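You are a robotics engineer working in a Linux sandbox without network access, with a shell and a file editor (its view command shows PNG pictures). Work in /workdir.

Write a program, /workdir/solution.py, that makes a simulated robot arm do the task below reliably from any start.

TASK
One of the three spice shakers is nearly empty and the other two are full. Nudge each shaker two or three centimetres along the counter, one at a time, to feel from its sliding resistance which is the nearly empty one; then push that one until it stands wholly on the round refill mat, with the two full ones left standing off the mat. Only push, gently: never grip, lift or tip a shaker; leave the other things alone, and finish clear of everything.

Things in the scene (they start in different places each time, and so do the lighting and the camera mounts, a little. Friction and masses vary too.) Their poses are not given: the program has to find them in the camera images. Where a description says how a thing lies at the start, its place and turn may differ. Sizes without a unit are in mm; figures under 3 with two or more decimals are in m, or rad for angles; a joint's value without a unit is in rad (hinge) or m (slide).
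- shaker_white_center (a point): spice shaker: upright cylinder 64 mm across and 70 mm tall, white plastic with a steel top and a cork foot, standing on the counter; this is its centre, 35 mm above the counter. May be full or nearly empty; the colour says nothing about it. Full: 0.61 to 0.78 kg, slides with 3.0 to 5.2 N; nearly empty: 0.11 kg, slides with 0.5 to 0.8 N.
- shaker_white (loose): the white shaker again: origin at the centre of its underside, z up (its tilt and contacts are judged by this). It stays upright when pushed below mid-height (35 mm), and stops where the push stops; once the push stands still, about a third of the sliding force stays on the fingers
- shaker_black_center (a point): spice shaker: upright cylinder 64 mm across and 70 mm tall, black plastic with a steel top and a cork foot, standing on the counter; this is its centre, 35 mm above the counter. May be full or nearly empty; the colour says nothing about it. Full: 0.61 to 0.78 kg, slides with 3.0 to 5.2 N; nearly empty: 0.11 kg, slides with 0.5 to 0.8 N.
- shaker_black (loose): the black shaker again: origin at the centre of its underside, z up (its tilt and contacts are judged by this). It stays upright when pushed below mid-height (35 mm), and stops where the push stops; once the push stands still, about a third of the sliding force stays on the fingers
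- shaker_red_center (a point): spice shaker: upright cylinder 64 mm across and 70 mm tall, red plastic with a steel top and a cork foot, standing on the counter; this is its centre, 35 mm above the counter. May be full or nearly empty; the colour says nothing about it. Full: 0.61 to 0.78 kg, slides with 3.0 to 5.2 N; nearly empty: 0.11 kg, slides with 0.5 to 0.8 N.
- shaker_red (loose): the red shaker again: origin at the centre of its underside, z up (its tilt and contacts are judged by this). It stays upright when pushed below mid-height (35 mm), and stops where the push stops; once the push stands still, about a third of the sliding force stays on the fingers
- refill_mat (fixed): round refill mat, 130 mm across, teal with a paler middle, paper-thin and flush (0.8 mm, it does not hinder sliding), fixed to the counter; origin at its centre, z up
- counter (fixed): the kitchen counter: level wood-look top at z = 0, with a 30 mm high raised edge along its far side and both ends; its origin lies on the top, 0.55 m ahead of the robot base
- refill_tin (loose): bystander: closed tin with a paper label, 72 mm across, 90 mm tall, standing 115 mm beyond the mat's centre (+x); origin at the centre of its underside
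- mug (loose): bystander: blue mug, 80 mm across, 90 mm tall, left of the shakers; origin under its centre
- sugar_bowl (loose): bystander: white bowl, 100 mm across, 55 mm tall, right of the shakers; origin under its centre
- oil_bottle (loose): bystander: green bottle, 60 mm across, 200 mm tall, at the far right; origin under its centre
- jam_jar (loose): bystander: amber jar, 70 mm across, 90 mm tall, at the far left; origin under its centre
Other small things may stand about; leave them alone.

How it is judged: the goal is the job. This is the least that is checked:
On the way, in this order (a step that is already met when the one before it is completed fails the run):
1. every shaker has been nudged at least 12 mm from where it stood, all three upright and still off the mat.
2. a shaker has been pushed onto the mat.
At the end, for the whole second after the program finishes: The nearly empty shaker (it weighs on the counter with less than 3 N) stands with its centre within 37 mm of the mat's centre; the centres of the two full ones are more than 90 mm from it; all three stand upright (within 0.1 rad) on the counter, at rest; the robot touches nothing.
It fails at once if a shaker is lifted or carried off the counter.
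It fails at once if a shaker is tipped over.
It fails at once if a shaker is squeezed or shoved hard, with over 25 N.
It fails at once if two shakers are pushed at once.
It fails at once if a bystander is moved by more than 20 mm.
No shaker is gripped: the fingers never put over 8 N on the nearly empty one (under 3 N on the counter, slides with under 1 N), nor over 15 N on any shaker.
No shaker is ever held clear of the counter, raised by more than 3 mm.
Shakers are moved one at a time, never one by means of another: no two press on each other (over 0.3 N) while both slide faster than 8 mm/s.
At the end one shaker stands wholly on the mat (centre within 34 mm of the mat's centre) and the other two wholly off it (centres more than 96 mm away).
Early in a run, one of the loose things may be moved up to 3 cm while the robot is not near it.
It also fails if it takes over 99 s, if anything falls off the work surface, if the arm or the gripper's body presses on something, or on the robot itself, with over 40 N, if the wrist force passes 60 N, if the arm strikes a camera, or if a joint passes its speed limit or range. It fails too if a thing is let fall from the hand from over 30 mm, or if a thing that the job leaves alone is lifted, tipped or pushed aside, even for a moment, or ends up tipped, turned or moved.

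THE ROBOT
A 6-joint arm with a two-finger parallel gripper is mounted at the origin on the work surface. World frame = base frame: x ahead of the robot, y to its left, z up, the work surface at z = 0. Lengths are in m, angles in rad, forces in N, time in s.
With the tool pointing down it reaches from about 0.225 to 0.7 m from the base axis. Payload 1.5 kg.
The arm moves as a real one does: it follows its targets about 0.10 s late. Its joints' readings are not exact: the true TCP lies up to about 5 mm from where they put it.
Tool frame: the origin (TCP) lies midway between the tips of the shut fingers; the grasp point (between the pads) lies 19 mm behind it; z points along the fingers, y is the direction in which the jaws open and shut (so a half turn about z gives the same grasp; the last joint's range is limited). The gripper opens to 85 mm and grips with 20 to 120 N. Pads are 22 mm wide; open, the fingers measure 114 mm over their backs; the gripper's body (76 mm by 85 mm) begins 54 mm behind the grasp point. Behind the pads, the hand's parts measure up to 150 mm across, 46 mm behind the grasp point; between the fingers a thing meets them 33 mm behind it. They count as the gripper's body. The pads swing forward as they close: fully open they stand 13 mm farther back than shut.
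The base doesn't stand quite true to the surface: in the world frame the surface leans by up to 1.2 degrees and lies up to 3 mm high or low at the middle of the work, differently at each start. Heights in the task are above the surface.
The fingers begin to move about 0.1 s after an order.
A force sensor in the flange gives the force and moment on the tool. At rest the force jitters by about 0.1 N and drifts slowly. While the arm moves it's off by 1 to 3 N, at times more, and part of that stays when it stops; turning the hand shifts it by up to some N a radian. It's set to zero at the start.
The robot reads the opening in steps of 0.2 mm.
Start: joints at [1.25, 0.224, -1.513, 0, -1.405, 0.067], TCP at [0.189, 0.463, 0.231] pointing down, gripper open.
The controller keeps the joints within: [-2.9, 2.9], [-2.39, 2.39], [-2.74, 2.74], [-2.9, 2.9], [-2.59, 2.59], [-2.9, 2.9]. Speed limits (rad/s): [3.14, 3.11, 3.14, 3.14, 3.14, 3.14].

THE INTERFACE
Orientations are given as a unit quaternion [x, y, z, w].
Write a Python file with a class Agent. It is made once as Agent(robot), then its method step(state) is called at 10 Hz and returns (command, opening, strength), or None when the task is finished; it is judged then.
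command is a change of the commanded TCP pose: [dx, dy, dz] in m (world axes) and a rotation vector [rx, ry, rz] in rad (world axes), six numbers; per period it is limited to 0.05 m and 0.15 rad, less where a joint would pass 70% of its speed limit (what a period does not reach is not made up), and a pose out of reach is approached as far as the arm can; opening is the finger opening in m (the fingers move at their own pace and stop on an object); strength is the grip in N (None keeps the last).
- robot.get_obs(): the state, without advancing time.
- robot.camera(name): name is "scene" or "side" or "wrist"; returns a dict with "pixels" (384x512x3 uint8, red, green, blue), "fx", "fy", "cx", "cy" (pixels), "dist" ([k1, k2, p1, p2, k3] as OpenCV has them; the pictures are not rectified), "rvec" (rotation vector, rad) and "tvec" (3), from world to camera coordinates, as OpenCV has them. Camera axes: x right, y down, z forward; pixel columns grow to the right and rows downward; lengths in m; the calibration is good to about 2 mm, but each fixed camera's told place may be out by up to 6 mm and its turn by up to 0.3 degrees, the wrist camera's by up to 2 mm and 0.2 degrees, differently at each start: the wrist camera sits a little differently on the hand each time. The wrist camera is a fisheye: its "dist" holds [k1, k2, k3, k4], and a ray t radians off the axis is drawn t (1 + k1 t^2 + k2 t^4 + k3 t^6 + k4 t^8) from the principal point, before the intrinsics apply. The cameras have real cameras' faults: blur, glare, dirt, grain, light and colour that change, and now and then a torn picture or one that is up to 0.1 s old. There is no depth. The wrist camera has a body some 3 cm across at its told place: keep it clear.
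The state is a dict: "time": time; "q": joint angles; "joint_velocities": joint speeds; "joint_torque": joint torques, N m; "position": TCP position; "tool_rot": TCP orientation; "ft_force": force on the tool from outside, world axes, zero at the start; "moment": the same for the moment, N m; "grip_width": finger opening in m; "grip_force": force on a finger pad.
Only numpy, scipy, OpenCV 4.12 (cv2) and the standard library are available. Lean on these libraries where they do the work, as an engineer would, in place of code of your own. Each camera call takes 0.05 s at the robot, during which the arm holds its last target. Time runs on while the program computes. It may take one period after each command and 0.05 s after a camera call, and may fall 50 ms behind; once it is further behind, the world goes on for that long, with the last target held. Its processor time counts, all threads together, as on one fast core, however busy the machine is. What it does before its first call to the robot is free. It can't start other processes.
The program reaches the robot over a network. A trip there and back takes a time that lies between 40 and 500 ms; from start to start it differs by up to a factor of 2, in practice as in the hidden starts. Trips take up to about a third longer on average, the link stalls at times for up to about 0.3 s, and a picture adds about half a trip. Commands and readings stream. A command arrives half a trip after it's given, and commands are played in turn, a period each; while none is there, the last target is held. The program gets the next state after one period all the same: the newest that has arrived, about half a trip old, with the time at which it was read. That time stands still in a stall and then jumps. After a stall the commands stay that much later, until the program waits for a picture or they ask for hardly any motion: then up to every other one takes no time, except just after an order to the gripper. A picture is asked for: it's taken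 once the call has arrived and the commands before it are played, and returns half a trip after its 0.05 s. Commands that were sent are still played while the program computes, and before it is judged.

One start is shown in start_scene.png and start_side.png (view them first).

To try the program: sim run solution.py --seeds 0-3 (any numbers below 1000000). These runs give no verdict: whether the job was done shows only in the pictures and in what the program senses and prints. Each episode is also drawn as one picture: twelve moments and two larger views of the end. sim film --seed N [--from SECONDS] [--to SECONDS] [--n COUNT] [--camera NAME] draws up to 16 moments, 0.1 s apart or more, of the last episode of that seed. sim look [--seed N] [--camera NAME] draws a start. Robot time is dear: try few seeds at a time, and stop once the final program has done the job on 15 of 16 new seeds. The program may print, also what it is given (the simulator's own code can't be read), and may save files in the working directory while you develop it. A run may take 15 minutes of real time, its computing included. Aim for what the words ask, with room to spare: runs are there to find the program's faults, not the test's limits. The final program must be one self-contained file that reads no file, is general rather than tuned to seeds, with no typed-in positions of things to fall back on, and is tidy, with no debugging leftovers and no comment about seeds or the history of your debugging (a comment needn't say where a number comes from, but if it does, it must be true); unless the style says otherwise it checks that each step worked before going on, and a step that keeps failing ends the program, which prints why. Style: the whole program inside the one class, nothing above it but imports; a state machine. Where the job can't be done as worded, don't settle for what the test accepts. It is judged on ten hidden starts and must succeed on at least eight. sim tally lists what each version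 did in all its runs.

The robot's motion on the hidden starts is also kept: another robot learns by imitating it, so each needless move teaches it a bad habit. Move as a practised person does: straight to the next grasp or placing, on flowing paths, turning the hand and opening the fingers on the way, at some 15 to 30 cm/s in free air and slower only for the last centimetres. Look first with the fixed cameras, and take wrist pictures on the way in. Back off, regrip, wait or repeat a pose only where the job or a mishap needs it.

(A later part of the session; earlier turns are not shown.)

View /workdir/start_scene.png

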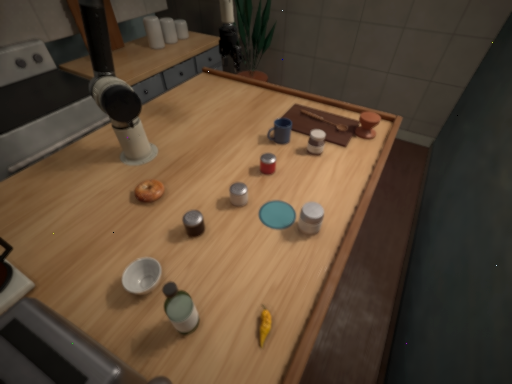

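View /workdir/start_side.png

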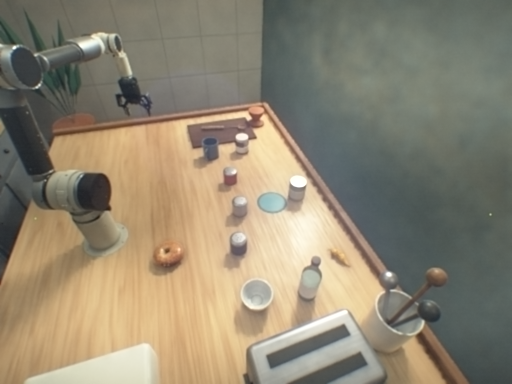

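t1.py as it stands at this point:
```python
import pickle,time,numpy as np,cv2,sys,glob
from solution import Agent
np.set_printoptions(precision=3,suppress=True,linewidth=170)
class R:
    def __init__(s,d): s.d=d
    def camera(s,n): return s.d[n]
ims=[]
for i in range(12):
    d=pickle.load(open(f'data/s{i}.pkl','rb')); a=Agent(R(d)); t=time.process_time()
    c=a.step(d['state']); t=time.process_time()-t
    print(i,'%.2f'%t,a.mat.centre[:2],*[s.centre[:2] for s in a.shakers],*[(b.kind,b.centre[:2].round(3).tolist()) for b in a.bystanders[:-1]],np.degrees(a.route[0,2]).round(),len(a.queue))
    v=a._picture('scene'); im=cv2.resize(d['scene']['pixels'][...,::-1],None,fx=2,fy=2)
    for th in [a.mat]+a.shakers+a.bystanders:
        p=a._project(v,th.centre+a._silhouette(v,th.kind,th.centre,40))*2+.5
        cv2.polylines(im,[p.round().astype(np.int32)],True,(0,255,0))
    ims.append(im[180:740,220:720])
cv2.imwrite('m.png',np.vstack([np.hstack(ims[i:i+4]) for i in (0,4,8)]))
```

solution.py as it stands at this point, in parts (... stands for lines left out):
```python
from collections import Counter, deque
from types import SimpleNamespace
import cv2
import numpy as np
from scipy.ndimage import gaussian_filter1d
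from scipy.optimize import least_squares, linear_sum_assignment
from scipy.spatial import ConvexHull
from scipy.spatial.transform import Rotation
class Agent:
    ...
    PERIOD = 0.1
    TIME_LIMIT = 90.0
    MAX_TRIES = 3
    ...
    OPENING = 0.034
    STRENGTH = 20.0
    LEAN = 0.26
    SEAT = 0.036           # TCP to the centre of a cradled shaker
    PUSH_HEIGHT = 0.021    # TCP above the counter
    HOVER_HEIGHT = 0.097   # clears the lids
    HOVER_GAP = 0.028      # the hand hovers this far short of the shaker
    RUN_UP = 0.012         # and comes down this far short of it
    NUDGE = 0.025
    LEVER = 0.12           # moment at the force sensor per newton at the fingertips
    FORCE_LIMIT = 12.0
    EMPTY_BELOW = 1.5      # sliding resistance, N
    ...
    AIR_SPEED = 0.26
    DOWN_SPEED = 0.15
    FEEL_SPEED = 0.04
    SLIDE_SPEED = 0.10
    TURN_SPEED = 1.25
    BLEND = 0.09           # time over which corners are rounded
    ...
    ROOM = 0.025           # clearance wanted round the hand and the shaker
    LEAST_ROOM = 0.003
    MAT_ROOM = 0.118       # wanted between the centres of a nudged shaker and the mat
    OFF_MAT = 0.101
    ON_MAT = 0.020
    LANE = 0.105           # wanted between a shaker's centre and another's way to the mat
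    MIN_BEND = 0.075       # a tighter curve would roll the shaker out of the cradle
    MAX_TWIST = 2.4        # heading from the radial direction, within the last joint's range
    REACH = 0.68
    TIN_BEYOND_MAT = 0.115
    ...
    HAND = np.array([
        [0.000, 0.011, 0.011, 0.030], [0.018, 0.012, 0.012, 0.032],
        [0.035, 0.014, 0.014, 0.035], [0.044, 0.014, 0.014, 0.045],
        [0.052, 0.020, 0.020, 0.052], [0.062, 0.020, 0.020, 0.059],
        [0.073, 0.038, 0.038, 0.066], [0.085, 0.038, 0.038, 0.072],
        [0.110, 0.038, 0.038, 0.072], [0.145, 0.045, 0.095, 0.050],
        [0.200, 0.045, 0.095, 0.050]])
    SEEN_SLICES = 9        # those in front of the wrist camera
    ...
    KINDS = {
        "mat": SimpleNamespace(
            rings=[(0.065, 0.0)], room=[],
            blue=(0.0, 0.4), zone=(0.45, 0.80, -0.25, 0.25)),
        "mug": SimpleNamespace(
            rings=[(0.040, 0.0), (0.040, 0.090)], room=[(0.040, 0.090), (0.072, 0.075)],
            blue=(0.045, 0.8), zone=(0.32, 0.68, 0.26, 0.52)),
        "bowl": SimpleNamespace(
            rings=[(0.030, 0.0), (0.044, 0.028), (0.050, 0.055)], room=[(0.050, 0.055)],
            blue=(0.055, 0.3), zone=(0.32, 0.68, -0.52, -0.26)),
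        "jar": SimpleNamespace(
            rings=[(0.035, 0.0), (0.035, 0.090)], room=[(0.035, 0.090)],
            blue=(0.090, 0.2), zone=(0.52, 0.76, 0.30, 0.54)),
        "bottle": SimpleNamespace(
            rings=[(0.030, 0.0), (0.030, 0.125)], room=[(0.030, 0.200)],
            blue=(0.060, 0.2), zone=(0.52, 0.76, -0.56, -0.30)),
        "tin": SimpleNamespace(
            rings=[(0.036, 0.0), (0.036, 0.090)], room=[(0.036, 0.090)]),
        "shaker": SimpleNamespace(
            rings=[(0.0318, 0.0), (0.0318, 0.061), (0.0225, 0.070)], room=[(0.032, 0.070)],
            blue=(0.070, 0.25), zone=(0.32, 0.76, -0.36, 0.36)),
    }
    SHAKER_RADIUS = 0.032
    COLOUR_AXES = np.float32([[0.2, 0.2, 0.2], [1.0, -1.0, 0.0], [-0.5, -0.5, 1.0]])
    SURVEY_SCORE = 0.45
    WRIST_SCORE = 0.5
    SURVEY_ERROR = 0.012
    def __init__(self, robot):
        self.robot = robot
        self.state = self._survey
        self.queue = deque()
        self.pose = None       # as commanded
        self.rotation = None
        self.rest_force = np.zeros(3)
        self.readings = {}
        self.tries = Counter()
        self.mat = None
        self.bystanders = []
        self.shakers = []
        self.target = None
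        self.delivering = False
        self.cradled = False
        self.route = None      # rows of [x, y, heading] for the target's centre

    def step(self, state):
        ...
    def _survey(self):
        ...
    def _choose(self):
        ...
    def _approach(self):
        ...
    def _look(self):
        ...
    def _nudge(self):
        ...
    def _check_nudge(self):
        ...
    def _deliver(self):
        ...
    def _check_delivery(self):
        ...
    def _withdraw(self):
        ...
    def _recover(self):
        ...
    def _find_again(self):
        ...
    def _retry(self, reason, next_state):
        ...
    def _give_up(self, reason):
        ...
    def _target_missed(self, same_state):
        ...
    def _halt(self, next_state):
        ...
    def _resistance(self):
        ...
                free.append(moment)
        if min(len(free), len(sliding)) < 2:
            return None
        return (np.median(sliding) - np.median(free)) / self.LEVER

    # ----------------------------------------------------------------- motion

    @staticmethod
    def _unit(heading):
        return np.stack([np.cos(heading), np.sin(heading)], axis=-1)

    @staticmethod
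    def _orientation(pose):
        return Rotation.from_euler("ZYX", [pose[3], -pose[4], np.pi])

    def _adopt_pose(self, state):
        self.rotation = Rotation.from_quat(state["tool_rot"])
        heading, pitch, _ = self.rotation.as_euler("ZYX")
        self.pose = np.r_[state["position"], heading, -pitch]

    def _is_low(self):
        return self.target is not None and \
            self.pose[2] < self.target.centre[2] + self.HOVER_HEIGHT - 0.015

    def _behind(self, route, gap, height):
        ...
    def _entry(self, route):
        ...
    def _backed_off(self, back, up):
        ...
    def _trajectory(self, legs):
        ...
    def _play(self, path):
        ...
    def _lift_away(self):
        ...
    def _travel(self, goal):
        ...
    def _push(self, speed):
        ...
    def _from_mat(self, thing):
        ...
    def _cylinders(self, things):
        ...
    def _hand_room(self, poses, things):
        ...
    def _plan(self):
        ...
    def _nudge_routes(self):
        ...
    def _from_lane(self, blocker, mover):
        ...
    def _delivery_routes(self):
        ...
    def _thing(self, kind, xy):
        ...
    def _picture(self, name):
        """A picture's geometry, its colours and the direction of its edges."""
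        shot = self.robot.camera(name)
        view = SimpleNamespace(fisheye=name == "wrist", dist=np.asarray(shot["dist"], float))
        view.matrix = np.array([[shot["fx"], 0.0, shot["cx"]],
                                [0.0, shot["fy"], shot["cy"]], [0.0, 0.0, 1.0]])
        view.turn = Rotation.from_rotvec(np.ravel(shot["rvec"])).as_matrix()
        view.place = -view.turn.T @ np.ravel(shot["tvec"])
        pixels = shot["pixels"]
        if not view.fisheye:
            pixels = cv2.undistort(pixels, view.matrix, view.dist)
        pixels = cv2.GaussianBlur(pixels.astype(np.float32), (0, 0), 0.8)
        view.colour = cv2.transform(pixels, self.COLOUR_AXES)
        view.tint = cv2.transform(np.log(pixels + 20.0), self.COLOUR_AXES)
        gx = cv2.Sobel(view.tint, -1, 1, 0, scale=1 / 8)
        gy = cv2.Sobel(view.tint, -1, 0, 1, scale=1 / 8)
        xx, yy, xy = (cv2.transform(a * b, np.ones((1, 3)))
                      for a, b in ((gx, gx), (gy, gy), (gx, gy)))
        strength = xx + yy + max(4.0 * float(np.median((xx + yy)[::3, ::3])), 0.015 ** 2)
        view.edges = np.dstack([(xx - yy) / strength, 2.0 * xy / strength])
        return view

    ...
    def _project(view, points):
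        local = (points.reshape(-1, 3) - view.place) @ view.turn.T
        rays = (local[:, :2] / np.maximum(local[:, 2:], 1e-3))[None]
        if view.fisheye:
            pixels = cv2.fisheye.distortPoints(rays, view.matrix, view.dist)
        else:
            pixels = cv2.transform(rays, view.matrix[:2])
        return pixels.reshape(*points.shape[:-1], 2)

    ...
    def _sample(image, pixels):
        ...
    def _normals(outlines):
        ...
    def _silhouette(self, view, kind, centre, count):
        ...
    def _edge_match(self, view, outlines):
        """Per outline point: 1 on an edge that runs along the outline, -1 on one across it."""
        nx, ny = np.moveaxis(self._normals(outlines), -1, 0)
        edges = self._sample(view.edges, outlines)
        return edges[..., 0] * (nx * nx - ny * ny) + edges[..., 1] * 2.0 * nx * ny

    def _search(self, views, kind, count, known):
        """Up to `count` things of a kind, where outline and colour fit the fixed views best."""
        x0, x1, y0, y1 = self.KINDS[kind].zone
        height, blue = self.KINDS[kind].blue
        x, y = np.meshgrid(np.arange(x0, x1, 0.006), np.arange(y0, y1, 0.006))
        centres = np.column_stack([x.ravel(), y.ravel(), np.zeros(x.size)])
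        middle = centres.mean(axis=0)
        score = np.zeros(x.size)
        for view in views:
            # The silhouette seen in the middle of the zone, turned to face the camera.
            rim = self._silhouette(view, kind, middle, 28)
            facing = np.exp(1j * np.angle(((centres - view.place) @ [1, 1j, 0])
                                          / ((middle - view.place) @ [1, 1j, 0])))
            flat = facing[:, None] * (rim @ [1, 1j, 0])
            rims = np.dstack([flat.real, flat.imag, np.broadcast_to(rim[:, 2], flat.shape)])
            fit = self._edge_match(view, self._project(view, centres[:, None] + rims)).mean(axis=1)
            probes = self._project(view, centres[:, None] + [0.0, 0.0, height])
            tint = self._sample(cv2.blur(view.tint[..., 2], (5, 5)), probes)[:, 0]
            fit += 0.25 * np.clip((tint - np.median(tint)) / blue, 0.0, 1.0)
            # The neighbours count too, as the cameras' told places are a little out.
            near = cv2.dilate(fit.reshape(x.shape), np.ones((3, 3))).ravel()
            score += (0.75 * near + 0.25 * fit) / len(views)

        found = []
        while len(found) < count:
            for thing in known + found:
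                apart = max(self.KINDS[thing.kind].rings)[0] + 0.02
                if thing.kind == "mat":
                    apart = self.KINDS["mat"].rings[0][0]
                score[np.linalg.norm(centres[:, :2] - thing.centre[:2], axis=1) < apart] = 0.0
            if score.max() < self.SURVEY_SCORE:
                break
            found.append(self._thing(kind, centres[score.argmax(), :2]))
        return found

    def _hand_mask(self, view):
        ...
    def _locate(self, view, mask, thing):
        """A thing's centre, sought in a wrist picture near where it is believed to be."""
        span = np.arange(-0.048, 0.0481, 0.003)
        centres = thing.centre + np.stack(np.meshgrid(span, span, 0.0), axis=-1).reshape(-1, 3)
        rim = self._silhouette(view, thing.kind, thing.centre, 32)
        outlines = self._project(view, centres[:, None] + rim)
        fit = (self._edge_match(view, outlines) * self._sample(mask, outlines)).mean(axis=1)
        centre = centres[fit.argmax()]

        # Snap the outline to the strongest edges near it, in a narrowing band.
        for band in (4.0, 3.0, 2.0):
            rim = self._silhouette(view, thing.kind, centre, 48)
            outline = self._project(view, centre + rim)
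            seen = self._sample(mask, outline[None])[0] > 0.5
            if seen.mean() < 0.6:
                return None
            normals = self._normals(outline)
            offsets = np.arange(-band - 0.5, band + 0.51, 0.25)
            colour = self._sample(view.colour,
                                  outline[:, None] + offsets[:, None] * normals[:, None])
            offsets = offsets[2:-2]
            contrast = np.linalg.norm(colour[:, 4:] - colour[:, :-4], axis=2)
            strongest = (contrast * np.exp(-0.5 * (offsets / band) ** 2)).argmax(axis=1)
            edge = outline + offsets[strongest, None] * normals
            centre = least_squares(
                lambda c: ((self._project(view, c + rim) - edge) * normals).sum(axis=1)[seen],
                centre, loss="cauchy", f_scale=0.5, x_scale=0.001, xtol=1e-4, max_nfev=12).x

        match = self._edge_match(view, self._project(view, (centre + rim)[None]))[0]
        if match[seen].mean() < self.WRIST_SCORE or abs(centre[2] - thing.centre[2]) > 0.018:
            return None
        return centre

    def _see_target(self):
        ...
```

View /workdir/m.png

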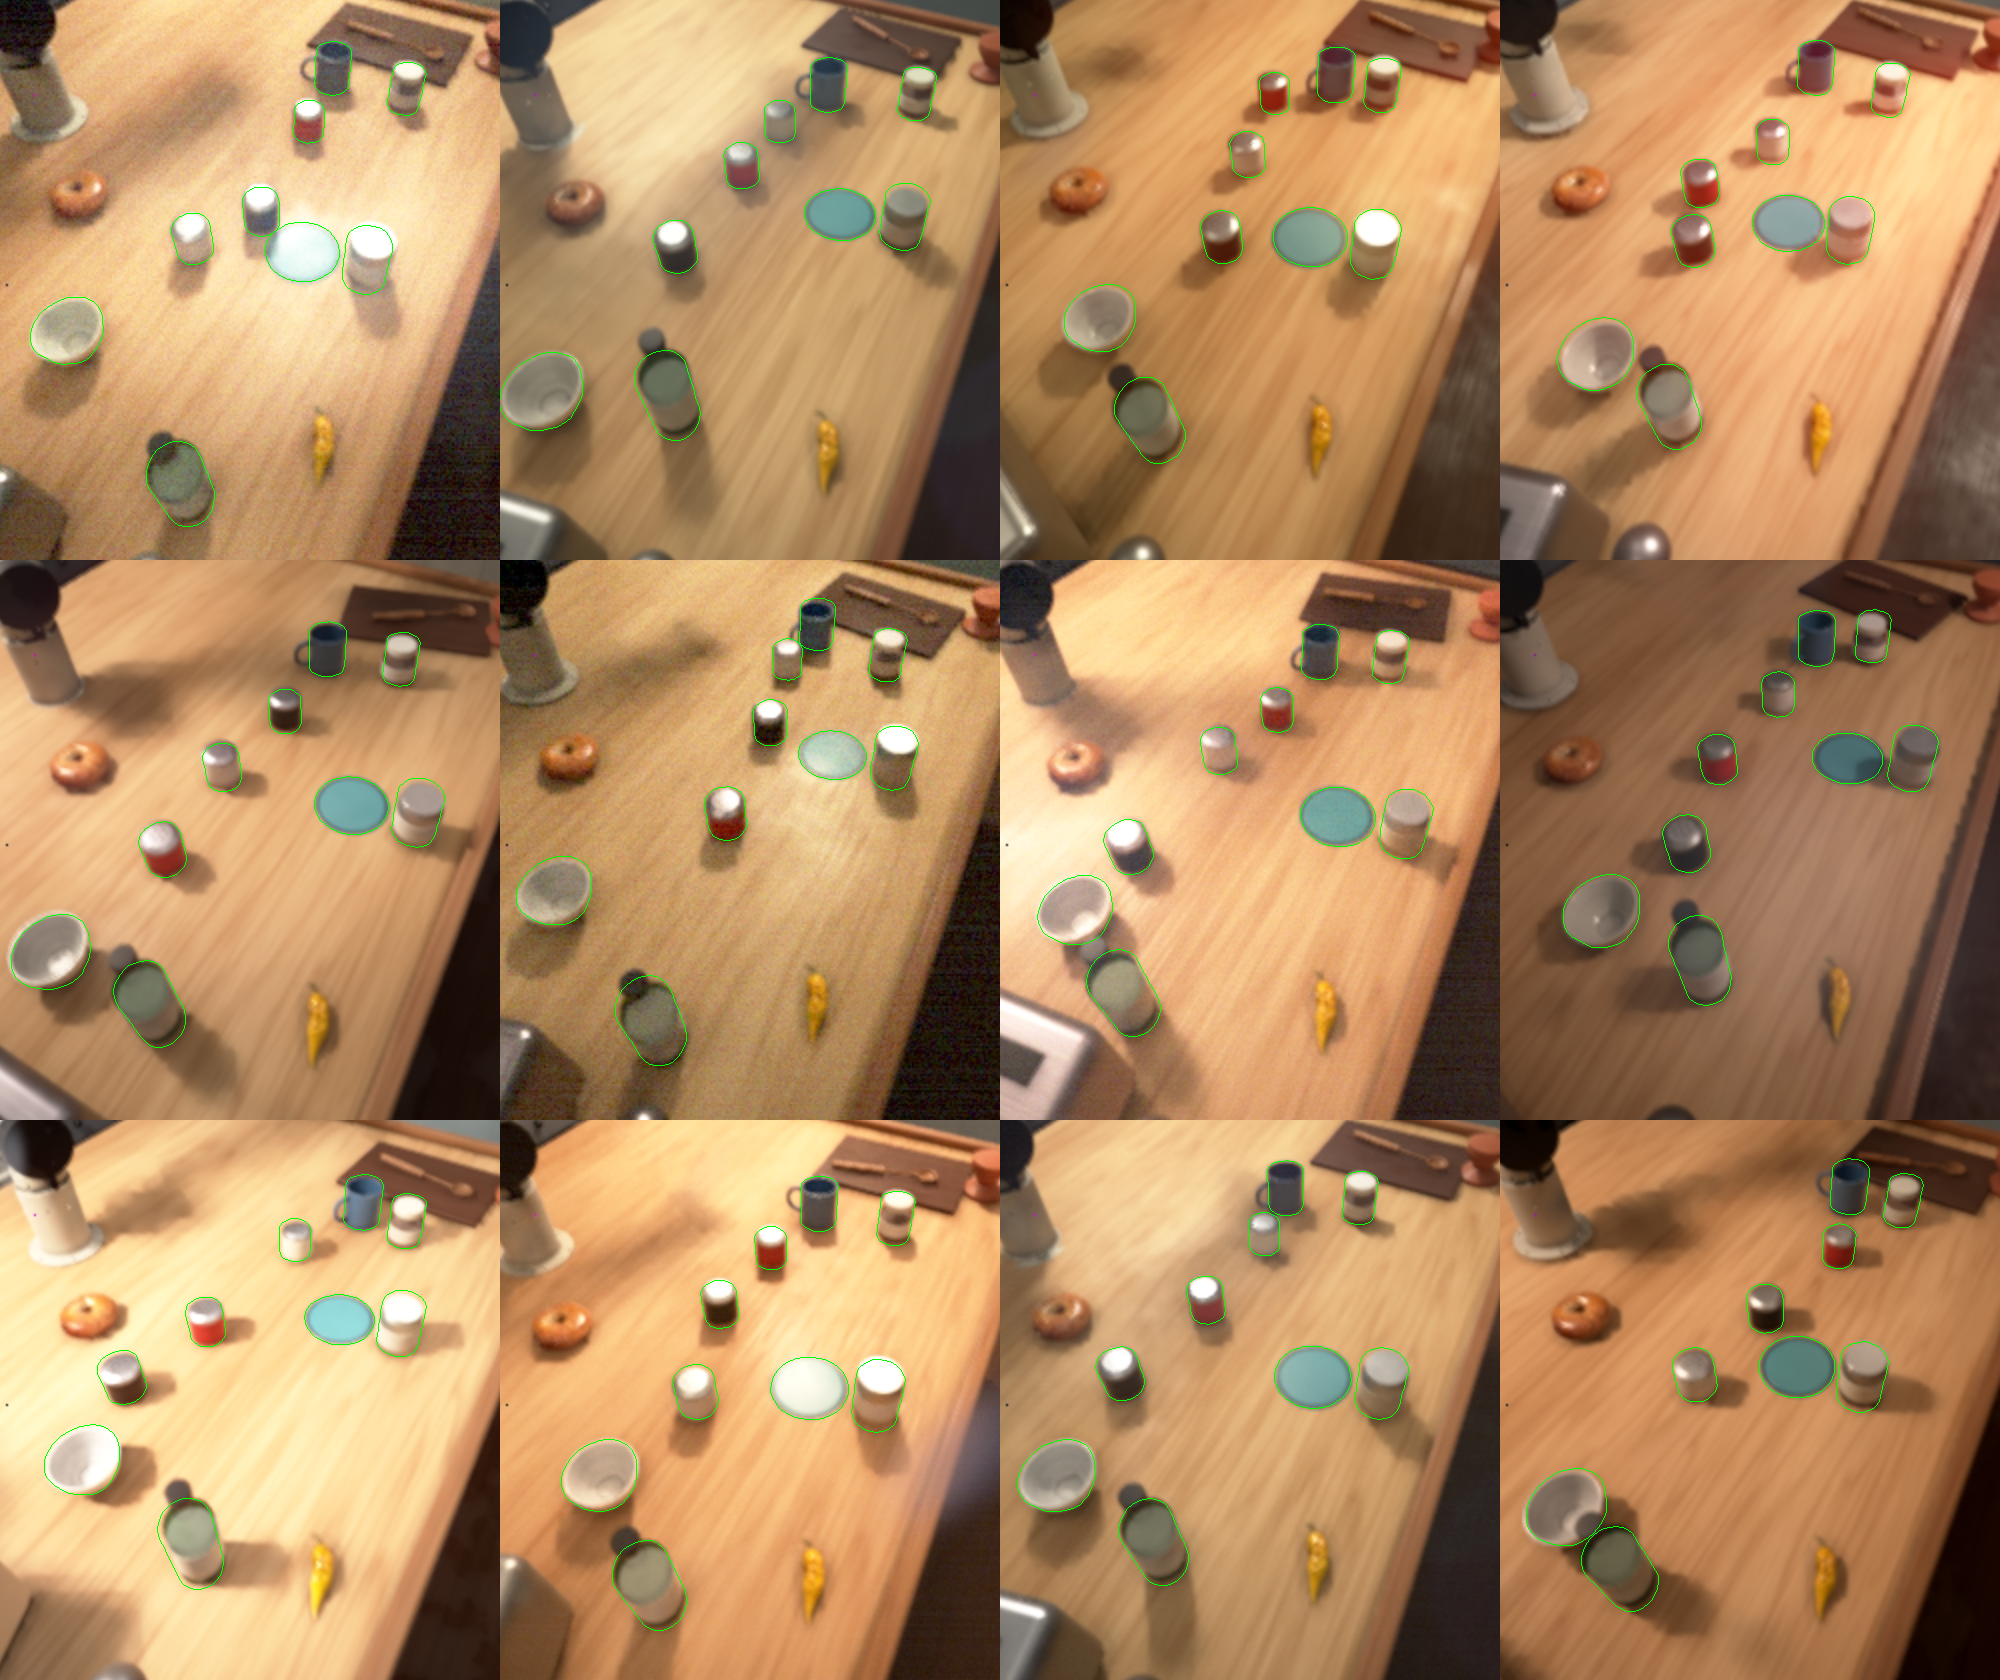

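```bash
cd /workdir; python3 - <<'E'
s=open('solution.py').read()
s=s.replace('''        local = (points.reshape(-1, 3) - view.place) @ view.turn.T
        rays = (local[:, :2] / np.maximum(local[:, 2:], 1e-3))[None]
''','''        local = cv2.transform(points.reshape(1, -1, 3), view.frame)
        rays = local[..., :2] / np.maximum(local[..., 2:], 1e-3)
''')
s=s.replace('''        view.turn = Rotation.from_rotvec(np.ravel(shot["rvec"])).as_matrix()
        view.place = -view.turn.T @ np.ravel(shot["tvec"])
''','''        turn = Rotation.from_rotvec(np.ravel(shot["rvec"])).as_matrix()
        view.frame = np.c_[turn, np.ravel(shot["tvec"])]
        view.place = -turn.T @ view.frame[:, 3]
''')
s=s.replace('''            facing = np.exp(1j * np.angle(((centres - view.place) @ [1, 1j, 0])
                                          / ((middle - view.place) @ [1, 1j, 0])))
            flat = facing[:, None] * (rim @ [1, 1j, 0])
''','''            sight = (x + 1j * y).ravel() - complex(*view.place[:2])
            facing = np.exp(1j * np.angle(sight / sight.mean()))
            flat = facing[:, None] * (rim[:, 0] + 1j * rim[:, 1])
''')
s=s.replace('''        self.robot = robot
''','''        cv2.setNumThreads(1)
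        self.robot = robot
''')
s=s.replace('''    @staticmethod
    def _normals(outlines):
        tangent = np.roll(outlines, -1, axis=-2) - np.roll(outlines, 1, axis=-2)
        length = np.hypot(tangent[..., :1], tangent[..., 1:]) + 1e-9
        return tangent[..., ::-1] * [1.0, -1.0] / length
''','''    @staticmethod
    def _normals(outlines):
        """The x and the y components of the unit normals of closed outlines."""
        dx, dy = (np.roll(c, -1, axis=-1) - np.roll(c, 1, axis=-1)
                  for c in np.moveaxis(outlines.astype(np.float32), -1, 0))
        length = np.sqrt(dx * dx + dy * dy) + 1e-9
        return dy / length, -dx / length
''')
s=s.replace("np.moveaxis(self._normals(outlines), -1, 0)","self._normals(outlines)")
s=s.replace("normals = self._normals(outline)","normals = np.column_stack(self._normals(outline))")
open('solution.py','w').write(s)
E
python3 t1.py | cut -c1-90 | head -4
cat > mock.py <<'E'
import numpy as np,sys,time,io,contextlib,collections
from types import SimpleNamespace as N
from solution import Agent
np.set_printoptions(precision=3,suppress=True,linewidth=170)
def layout(r):
    U=r.uniform
    while 1:
        S=np.array([[U(.39,.56),U(.10,.29)],[U(.39,.56),U(-.08,.10)],[U(.39,.56),U(-.27,-.11)]])
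        m=np.array([U(.59,.70),U(-.08,.10)])
        B=dict(mug=[U(.42,.54),U(.33,.43)],bowl=[U(.41,.51),U(-.44,-.33)],jar=[U(.59,.69),U(.36,.43)],bottle=[U(.59,.69),U(-.47,-.37)])
        d=lambda a,b:np.linalg.norm(np.subtract(a,b))
        if min(d(S[0],S[1]),d(S[1],S[2]))>.11 and min(d(s,m) for s in S)>.098 and d(S[0],B['mug'])>.125 and d(S[2],B['bowl'])>.115 and d(S[0],B['jar'])>.11 and d(B['mug'],B['jar'])>.09: return S,m,B,r.integers(3),U(-np.pi,-np.pi/2)
class M(Agent):
    def _survey(a):
        S,m,B,a.light,h=a.L
        a.mat=a._thing('mat',m); a.bystanders=[a._thing(k,v) for k,v in B.items()]+[a._thing('tin',m+[.115,0])]
        a.bystanders[0].handle=h
        a.shakers=[a._thing('shaker',s) for s in S]; a.minroom=1; a.info=[]
        return a._choose
    def _see_target(a):
        a.cradled=a._is_low(); return True
    def _resistance(a): return .5 if a.target is a.shakers[a.light] else 3
    def _push(a,v):
        a.info.append((round(np.degrees(a.route[0,2])),round(np.degrees(a.route[-1,2])),a.cradled)); super()._push(v)
def run(seed):
    a=M(None); a.L=layout(np.random.default_rng(seed)); t=0; o=io.StringIO(); P=[]; mr=1
    st=dict(time=0,position=np.array([.189,.463,.231]),tool_rot=[.8301,.5576,0,0],ft_force=np.zeros(3))
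    with contextlib.redirect_stdout(o):
        while (c:=a.step(st)) is not None:
            t+=.1; P.append(a.pose); assert np.linalg.norm(c[0][3:])<.149,c
            mr=min(mr,a._hand_room(a.pose,a.bystanders+[s for s in a.shakers if s is not a.target and (a.pose[2]>.035 or a.state!=a._look)]))
    return a,t,o.getvalue(),mr,np.array(P)
if __name__=='__main__':
    T=[];R=[];f=0;turn=[];go=0
    for s in range(int(sys.argv[1])):
        a,t,o,mr,P=run(s); T.append(t);R.append(mr);turn.append(np.degrees(abs(np.diff(P[:,3])).sum()));go+=a.info[-1][2] if a.info else 0
        if 'Done' not in o or 'again' in o or mr<.006:
            f+='Done' not in o; print(s,'%.3f'%mr,a.L[0].ravel(),a.L[1],np.round(a.L[2]['mug'],3),a.L[3],a.info,[l for l in o.split('\n') if 'again' in l or 'Giv' in l][-1:])
    print('fail',f,'time',np.percentile(T,[5,50,95]),'room',np.percentile(R,[0,2,10,50]),'turn',np.percentile(turn,[5,50,95]),'go',go)
E
time python3 mock.py 400
```

```text
0 0.22 [ 0.636 -0.052] [0.506 0.234] [ 0.542 -0.03 ] [ 0.47  -0.138] ('mug', [0.476, 0.416
1 0.20 [0.66  0.062] [0.452 0.222] [0.452 0.066] [ 0.458 -0.156] ('mug', [0.494, 0.374]) (
2 0.19 [ 0.648 -0.034] [0.416 0.258] [0.464 0.066] [ 0.53  -0.126] ('mug', [0.512, 0.362])
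3 0.20 [ 0.6   -0.028] [0.488 0.114] [ 0.428 -0.048] [ 0.494 -0.162] ('mug', [0.458, 0.362
8 0.012 [ 0.434  0.212  0.493  0.036  0.545 -0.246] [ 0.631 -0.029] [0.422 0.348] 0 [(45, 45, np.False_), (-25, -25, np.False_), (65, 65, np.False_)] ['Giving up: no room to push the shaker.']
14 0.006 [ 0.429  0.224  0.555 -0.026  0.469 -0.127] [ 0.651 -0.004] [0.5   0.333] 2 [(10, 10, np.False_), (-130, -130, np.False_), (-5, -5, np.False_), (-21, 99, np.False_)] []
21 0.012 [ 0.428  0.135  0.552 -0.019  0.465 -0.165] [ 0.638 -0.08 ] [0.451 0.377] 0 [(-5, -5, np.False_), (80, 80, np.False_), (30, 30, np.False_)] ['Giving up: no room to push the shaker.']
22 0.006 [ 0.452  0.138  0.405  0.038  0.468 -0.112] [0.684 0.071] [0.426 0.386] 1 [(-55, -55, np.False_), (0, 0, np.False_), (40, 40, np.False_), (-23, 22, np.False_)] []
23 0.012 [ 0.508  0.222  0.412 -0.06   0.501 -0.133] [ 0.612 -0.041] [0.506 0.377] 0 [(35, 35, np.False_), (20, 20, np.False_), (75, 75, np.False_)] ['Giving up: no room to push the shaker.']
39 0.011 [ 0.486  0.285  0.525 -0.059  0.535 -0.226] [ 0.618 -0.005] [0.513 0.41 ] 0 [(30, 30, np.False_), (-80, -80, np.False_), (20, 20, np.False_)] ['Giving up: no room to push the shaker.']
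48 0.012 [ 0.456  0.213  0.477  0.045  0.501 -0.132] [0.655 0.015] [0.513 0.351] 0 [(15, 15, np.False_), (-10, -10, np.False_), (40, 40, np.False_)] ['Giving up: no room to push the shaker.']
54 0.012 [ 0.53   0.279  0.426  0.039  0.506 -0.138] [ 0.602 -0.076] [0.455 0.392] 0 [(75, 75, np.False_), (-30, -30, np.False_), (-60, -60, np.False_)] ['Giving up: no room to push the shaker.']
56 0.004 [ 0.546  0.25   0.458  0.059  0.416 -0.162] [ 0.663 -0.045] [0.477 0.356] 0 [(55, 55, np.False_), (-25, -25, np.False_), (25, 25, np.False_)] ['Giving up: no room to push the shaker.']
57 0.004 [ 0.506  0.189  0.533 -0.019  0.457 -0.245] [0.637 0.051] [0.455 0.364] 0 [(-5, -5, np.False_), (105, 105, np.False_), (10, 10, np.False_), (-12, -67, np.False_)] []
61 0.012 [ 0.454  0.247  0.504  0.048  0.464 -0.11 ] [0.7   0.091] [0.443 0.399] 0 [(40, 40, np.False_), (65, 65, np.False_), (40, 40, np.False_)] ['Giving up: no room to push the shaker.']
68 0.012 [ 0.462  0.209  0.5    0.086  0.433 -0.254] [ 0.633 -0.041] [0.485 0.338] 0 [(30, 30, np.False_), (-20, -20, np.False_), (45, 45, np.False_)] ['Giving up: no room to push the shaker.']
69 0.005 [ 0.489  0.2    0.537  0.052  0.471 -0.139] [ 0.65  -0.001] [0.421 0.398] 0 [(-5, -5, np.False_), (45, 45, np.False_), (40, 40, np.False_), (-6, -101, np.False_)] []
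75 0.012 [ 0.418  0.25   0.522 -0.001  0.555 -0.139] [ 0.656 -0.078] [0.484 0.373] 0 [(15, 15, np.False_), (-30, -30, np.False_), (120, 120, np.False_)] ['Giving up: no room to push the shaker.']
78 0.011 [ 0.461  0.274  0.478  0.071  0.453 -0.179] [ 0.632 -0.022] [0.49  0.397] 0 [(30, 30, np.False_), (-35, -35, np.False_), (40, 40, np.False_)] ['Giving up: no room to push the shaker.']
84 0.012 [ 0.514  0.271  0.517  0.079  0.429 -0.152] [ 0.661 -0.029] [0.454 0.414] 0 [(55, 55, np.False_), (-40, -40, np.False_), (25, 25, np.False_)] ['Giving up: no room to push the shaker.']
110 0.006 [ 0.464  0.235  0.509 -0.011  0.531 -0.135] [0.642 0.068] [0.466 0.392] 0 [(30, 30, np.False_), (25, 25, np.False_), (25, 25, np.False_)] ['Giving up: no room to push the shaker.']
111 0.012 [ 0.416  0.132  0.476  0.038  0.52  -0.253] [0.678 0.094] [0.45 0.35] 1 [(0, 0, np.False_), (60, 60, np.False_), (-15, -15, np.False_)] ['Giving up: no room to push the shaker.']
116 0.012 [ 0.551  0.221  0.494 -0.057  0.521 -0.164] [0.612 0.069] [0.432 0.331] 1 [(70, 70, np.False_), (-15, -15, np.False_), (40, 40, np.False_)] ['Giving up: no room to push the shaker.']
118 0.012 [ 0.476  0.215  0.53   0.038  0.559 -0.132] [ 0.65  -0.057] [0.494 0.356] 0 [(35, 35, np.False_), (-40, -40, np.False_), (120, 120, np.False_)] ['Giving up: no room to push the shaker.']
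124 0.012 [ 0.503  0.233  0.399 -0.069  0.551 -0.23 ] [ 0.635 -0.03 ] [0.456 0.367] 0 [(60, 60, np.False_), (10, 10, np.False_), (55, 55, np.False_)] ['Giving up: no room to push the shaker.']
139 0.012 [ 0.501  0.286  0.406  0.006  0.395 -0.145] [0.621 0.094] [0.482 0.419] 0 [(50, 50, np.False_), (30, 30, np.False_), (30, 30, np.False_)] ['Giving up: no room to push the shaker.']
141 0.012 [ 0.548  0.198  0.526 -0.052  0.415 -0.171] [0.594 0.021] [0.539 0.349] 2 [(40, 40, np.False_), (-85, -85, np.False_), (45, 45, np.False_)] ['Giving up: no room to push the shaker.']
145 -0.004 [ 0.492  0.151  0.538 -0.042  0.54  -0.161] [0.62  0.059] [0.452 0.421] 2 [(-35, -35, np.False_), (-25, -25, np.False_), (20, 20, np.False_), (20, 120, np.True_)] []
154 0.012 [ 0.489  0.225  0.425 -0.044  0.544 -0.257] [0.648 0.078] [0.528 0.352] 0 [(25, 25, np.False_), (25, 25, np.False_), (-75, -75, np.False_)] ['Giving up: no room to push the shaker.']
162 0.012 [ 0.402  0.144  0.5    0.066  0.391 -0.175] [ 0.617 -0.042] [0.494 0.389] 0 [(15, 15, np.False_), (70, 70, np.False_), (30, 30, np.False_)] ['Giving up: no room to push the shaker.']
166 0.005 [ 0.512  0.132  0.51  -0.038  0.55  -0.162] [ 0.638 -0.053] [0.46  0.424] 2 [(-15, -15, np.False_), (-90, -90, np.False_), (75, 75, np.False_), (36, 46, np.False_)] []
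174 0.012 [ 0.461  0.28   0.538 -0.028  0.439 -0.216] [ 0.634 -0.062] [0.426 0.43 ] 0 [(45, 45, np.False_), (110, 110, np.False_), (15, 15, np.False_)] ['Giving up: no room to push the shaker.']
179 0.003 [ 0.546  0.279  0.553 -0.057  0.515 -0.247] [0.625 0.078] [0.467 0.425] 0 [(45, 45, np.False_), (65, 65, np.False_), (65, 65, np.False_), (-54, -74, np.False_)] []
189 0.012 [ 0.407  0.203  0.46   0.073  0.558 -0.143] [ 0.693 -0.027] [0.447 0.336] 0 [(25, 25, np.False_), (-20, -20, np.False_), (40, 40, np.False_)] ['Giving up: no room to push the shaker.']
195 0.005 [ 0.396  0.116  0.523 -0.026  0.493 -0.243] [0.608 0.037] [0.49  0.394] 2 [(-10, -10, np.False_), (-105, -105, np.False_), (25, 25, np.False_), (25, 101, np.True_)] []
203 0.006 [ 0.476  0.208  0.507 -0.009  0.427 -0.15 ] [0.62  0.093] [0.534 0.335] 2 [(20, 20, np.False_), (55, 55, np.False_), (50, 50, np.False_), (-18, 97, np.False_)] []
212 0.012 [ 0.464  0.263  0.535  0.018  0.512 -0.148] [ 0.633 -0.066] [0.496 0.393] 0 [(30, 30, np.False_), (-105, -105, np.False_), (35, 35, np.False_)] ['Giving up: no room to push the shaker.']
218 0.006 [ 0.557  0.214  0.526  0.035  0.417 -0.228] [ 0.613 -0.058] [0.507 0.372] 0 [(35, 35, np.False_), (-110, -110, np.False_), (40, 40, np.False_), (-63, -98, np.False_)] []
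221 0.012 [ 0.467  0.15   0.543  0.041  0.444 -0.13 ] [ 0.623 -0.044] [0.432 0.395] 1 [(0, 0, np.False_), (45, 45, np.False_), (25, 25, np.False_)] ['Giving up: no room to push the shaker.']
222 0.012 [ 0.454  0.234  0.513  0.076  0.542 -0.257] [0.651 0.016] [0.487 0.378] 0 [(25, 25, np.False_), (-25, -25, np.False_), (65, 65, np.False_)] ['Giving up: no room to push the shaker.']
224 0.006 [ 0.482  0.148  0.494 -0.06   0.525 -0.168] [0.618 0.087] [0.462 0.348] 2 [(-25, -25, np.False_), (-15, -15, np.False_), (40, 40, np.False_), (23, 88, np.False_)] []
226 0.004 [ 0.504  0.233  0.552  0.069  0.494 -0.253] [ 0.64  -0.071] [0.515 0.395] 0 [(20, 20, np.False_), (-65, -65, np.False_), (-25, -25, np.False_), (-10, -100, np.False_)] []
230 0.012 [ 0.391  0.198  0.545  0.099  0.458 -0.122] [0.699 0.082] [0.46 0.42] 0 [(30, 30, np.False_), (10, 10, np.False_), (25, 25, np.False_)] ['Giving up: no room to push the shaker.']
241 0.003 [ 0.534  0.231  0.456  0.006  0.552 -0.262] [0.652 0.035] [0.526 0.4  ] 2 [(0, 0, np.False_), (5, 5, np.False_), (-75, -75, np.False_), (84, 74, np.False_)] []
249 0.012 [ 0.401  0.231  0.51  -0.017  0.45  -0.193] [ 0.62  -0.049] [0.482 0.354] 0 [(5, 5, np.False_), (-135, -135, np.False_), (0, 0, np.False_)] ['Giving up: no room to push the shaker.']
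256 0.012 [ 0.512  0.288  0.559  0.004  0.415 -0.214] [0.614 0.092] [0.489 0.42 ] 0 [(50, 50, np.False_), (-60, -60, np.False_), (45, 45, np.False_)] ['Giving up: no room to push the shaker.']
265 0.007 [ 0.489  0.284  0.496  0.008  0.477 -0.219] [0.639 0.073] [0.518 0.407] 0 [(10, 10, np.False_), (25, 25, np.False_), (30, 30, np.False_)] ['Giving up: no room to push the shaker.']
274 0.006 [ 0.556  0.143  0.469  0.075  0.487 -0.166] [0.595 0.048] [0.429 0.417] 0 [(150, 150, np.False_), (105, 105, np.False_), (65, 65, np.False_), (-60, -60, np.False_)] []
275 0.012 [ 0.547  0.252  0.395 -0.073  0.541 -0.142] [ 0.639 -0.031] [0.437 0.362] 0 [(75, 75, np.False_), (60, 60, np.False_), (45, 45, np.False_)] ['Giving up: no room to push the shaker.']
287 0.005 [ 0.535  0.236  0.391  0.048  0.524 -0.119] [0.636 0.031] [0.421 0.353] 0 [(65, 65, np.False_), (-5, -5, np.False_), (50, 50, np.False_), (-98, -38, np.False_)] []
295 0.005 [ 0.421  0.268  0.454 -0.042  0.423 -0.217] [ 0.617 -0.079] [0.422 0.394] 0 [(25, 25, np.False_), (-10, -10, np.False_), (15, 15, np.False_)] ['Giving up: no room to push the shaker.']
303 0.006 [ 0.426  0.179  0.527 -0.031  0.529 -0.253] [0.638 0.071] [0.444 0.36 ] 2 [(-25, -25, np.False_), (45, 45, np.False_), (45, 45, np.False_), (45, 88, np.True_)] []
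307 0.008 [ 0.485  0.229  0.534 -0.053  0.51  -0.258] [0.668 0.036] [0.435 0.367] 0 [(60, 60, np.False_), (60, 60, np.False_), (15, 15, np.False_)] ['Giving up: no room to push the shaker.']
309 0.012 [ 0.43   0.112  0.557  0.031  0.432 -0.17 ] [ 0.648 -0.026] [0.539 0.351] 0 [(15, 15, np.False_), (80, 80, np.False_), (35, 35, np.False_)] ['Giving up: no room to push the shaker.']
312 0.005 [ 0.483  0.169  0.486 -0.076  0.484 -0.23 ] [0.591 0.029] [0.534 0.43 ] 2 [(-50, -50, np.False_), (35, 35, np.False_), (35, 35, np.False_), (35, 100, np.True_)] []
314 0.012 [ 0.547  0.235  0.518  0.023  0.412 -0.227] [ 0.618 -0.028] [0.528 0.383] 0 [(45, 45, np.False_), (70, 70, np.False_), (30, 30, np.False_)] ['Giving up: no room to push the shaker.']
323 0.005 [ 0.408  0.265  0.544  0.023  0.49  -0.249] [ 0.637 -0.033] [0.525 0.33 ] 2 [(-20, -20, np.False_), (-135, -135, np.False_), (-50, -50, np.False_), (-9, 91, np.False_)] []
324 0.003 [ 0.431  0.215  0.485 -0.024  0.487 -0.136] [0.594 0.064] [0.537 0.428] 2 [(-40, -40, np.False_), (-30, -30, np.False_), (25, 25, np.False_), (6, 111, np.False_)] []
337 0.006 [ 0.395  0.155  0.522  0.085  0.496 -0.167] [0.687 0.079] [0.43  0.347] 0 [(40, 40, np.False_), (25, 25, np.False_), (50, 50, np.False_), (31, -64, np.False_)] []
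352 0.011 [ 0.438  0.208  0.522  0.038  0.549 -0.21 ] [0.686 0.037] [0.427 0.348] 0 [(45, 45, np.False_), (0, 0, np.False_), (60, 60, np.False_)] ['Giving up: no room to push the shaker.']
358 0.010 [ 0.493  0.203  0.462  0.039  0.458 -0.249] [0.608 0.021] [0.527 0.343] 0 [(30, 30, np.False_), (-10, -10, np.False_), (40, 40, np.False_)] ['Giving up: no room to push the shaker.']
360 0.012 [ 0.547  0.268  0.542  0.034  0.467 -0.229] [ 0.633 -0.009] [0.496 0.418] 0 [(45, 45, np.False_), (110, 110, np.False_), (55, 55, np.False_)] ['Giving up: no room to push the shaker.']
364 0.006 [ 0.399  0.231  0.392 -0.048  0.416 -0.159] [ 0.637 -0.04 ] [0.487 0.396] 1 [(-45, -45, np.False_), (-15, -15, np.False_), (35, 35, np.False_), (4, 4, np.False_)] []
381 0.012 [ 0.527  0.279  0.541  0.027  0.533 -0.22 ] [0.638 0.096] [0.434 0.397] 0 [(75, 75, np.False_), (120, 120, np.False_), (70, 70, np.False_)] ['Giving up: no room to push the shaker.']
383 0.005 [ 0.397  0.253  0.53   0.059  0.449 -0.256] [ 0.611 -0.017] [0.482 0.378] 2 [(5, 5, np.False_), (60, 60, np.False_), (-40, -40, np.False_), (1, 76, np.False_)] []
387 0.006 [ 0.435  0.223  0.545  0.022  0.455 -0.128] [ 0.68  -0.035] [0.538 0.428] 0 [(-5, -5, np.False_), (-20, -20, np.False_), (-15, -15, np.False_), (-29, -79, np.False_)] []
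394 0.006 [ 0.515  0.219  0.493  0.088  0.442 -0.241] [0.659 0.086] [0.536 0.375] 0 [(15, 15, np.False_), (0, 0, np.False_), (20, 20, np.False_), (-9, -79, np.False_)] []
395 0.005 [ 0.402  0.223  0.541  0.004  0.532 -0.156] [ 0.697 -0.044] [0.461 0.392] 0 [(0, 0, np.False_), (-20, -20, np.False_), (35, 35, np.False_), (5, -75, np.False_)] []
396 0.012 [ 0.455  0.14   0.525 -0.056  0.496 -0.183] [ 0.618 -0.015] [0.53  0.386] 1 [(-40, -40, np.False_), (-105, -105, np.False_), (25, 25, np.False_)] ['Giving up: no room to push the shaker.']
fail 40 time [14.495 17.8   20.405] room [-0.004  0.005  0.007  0.012] turn [103.937 220.375 402.435] go 102

real	0m58.730s
user	0m56.618s
sys	0m2.675s
```

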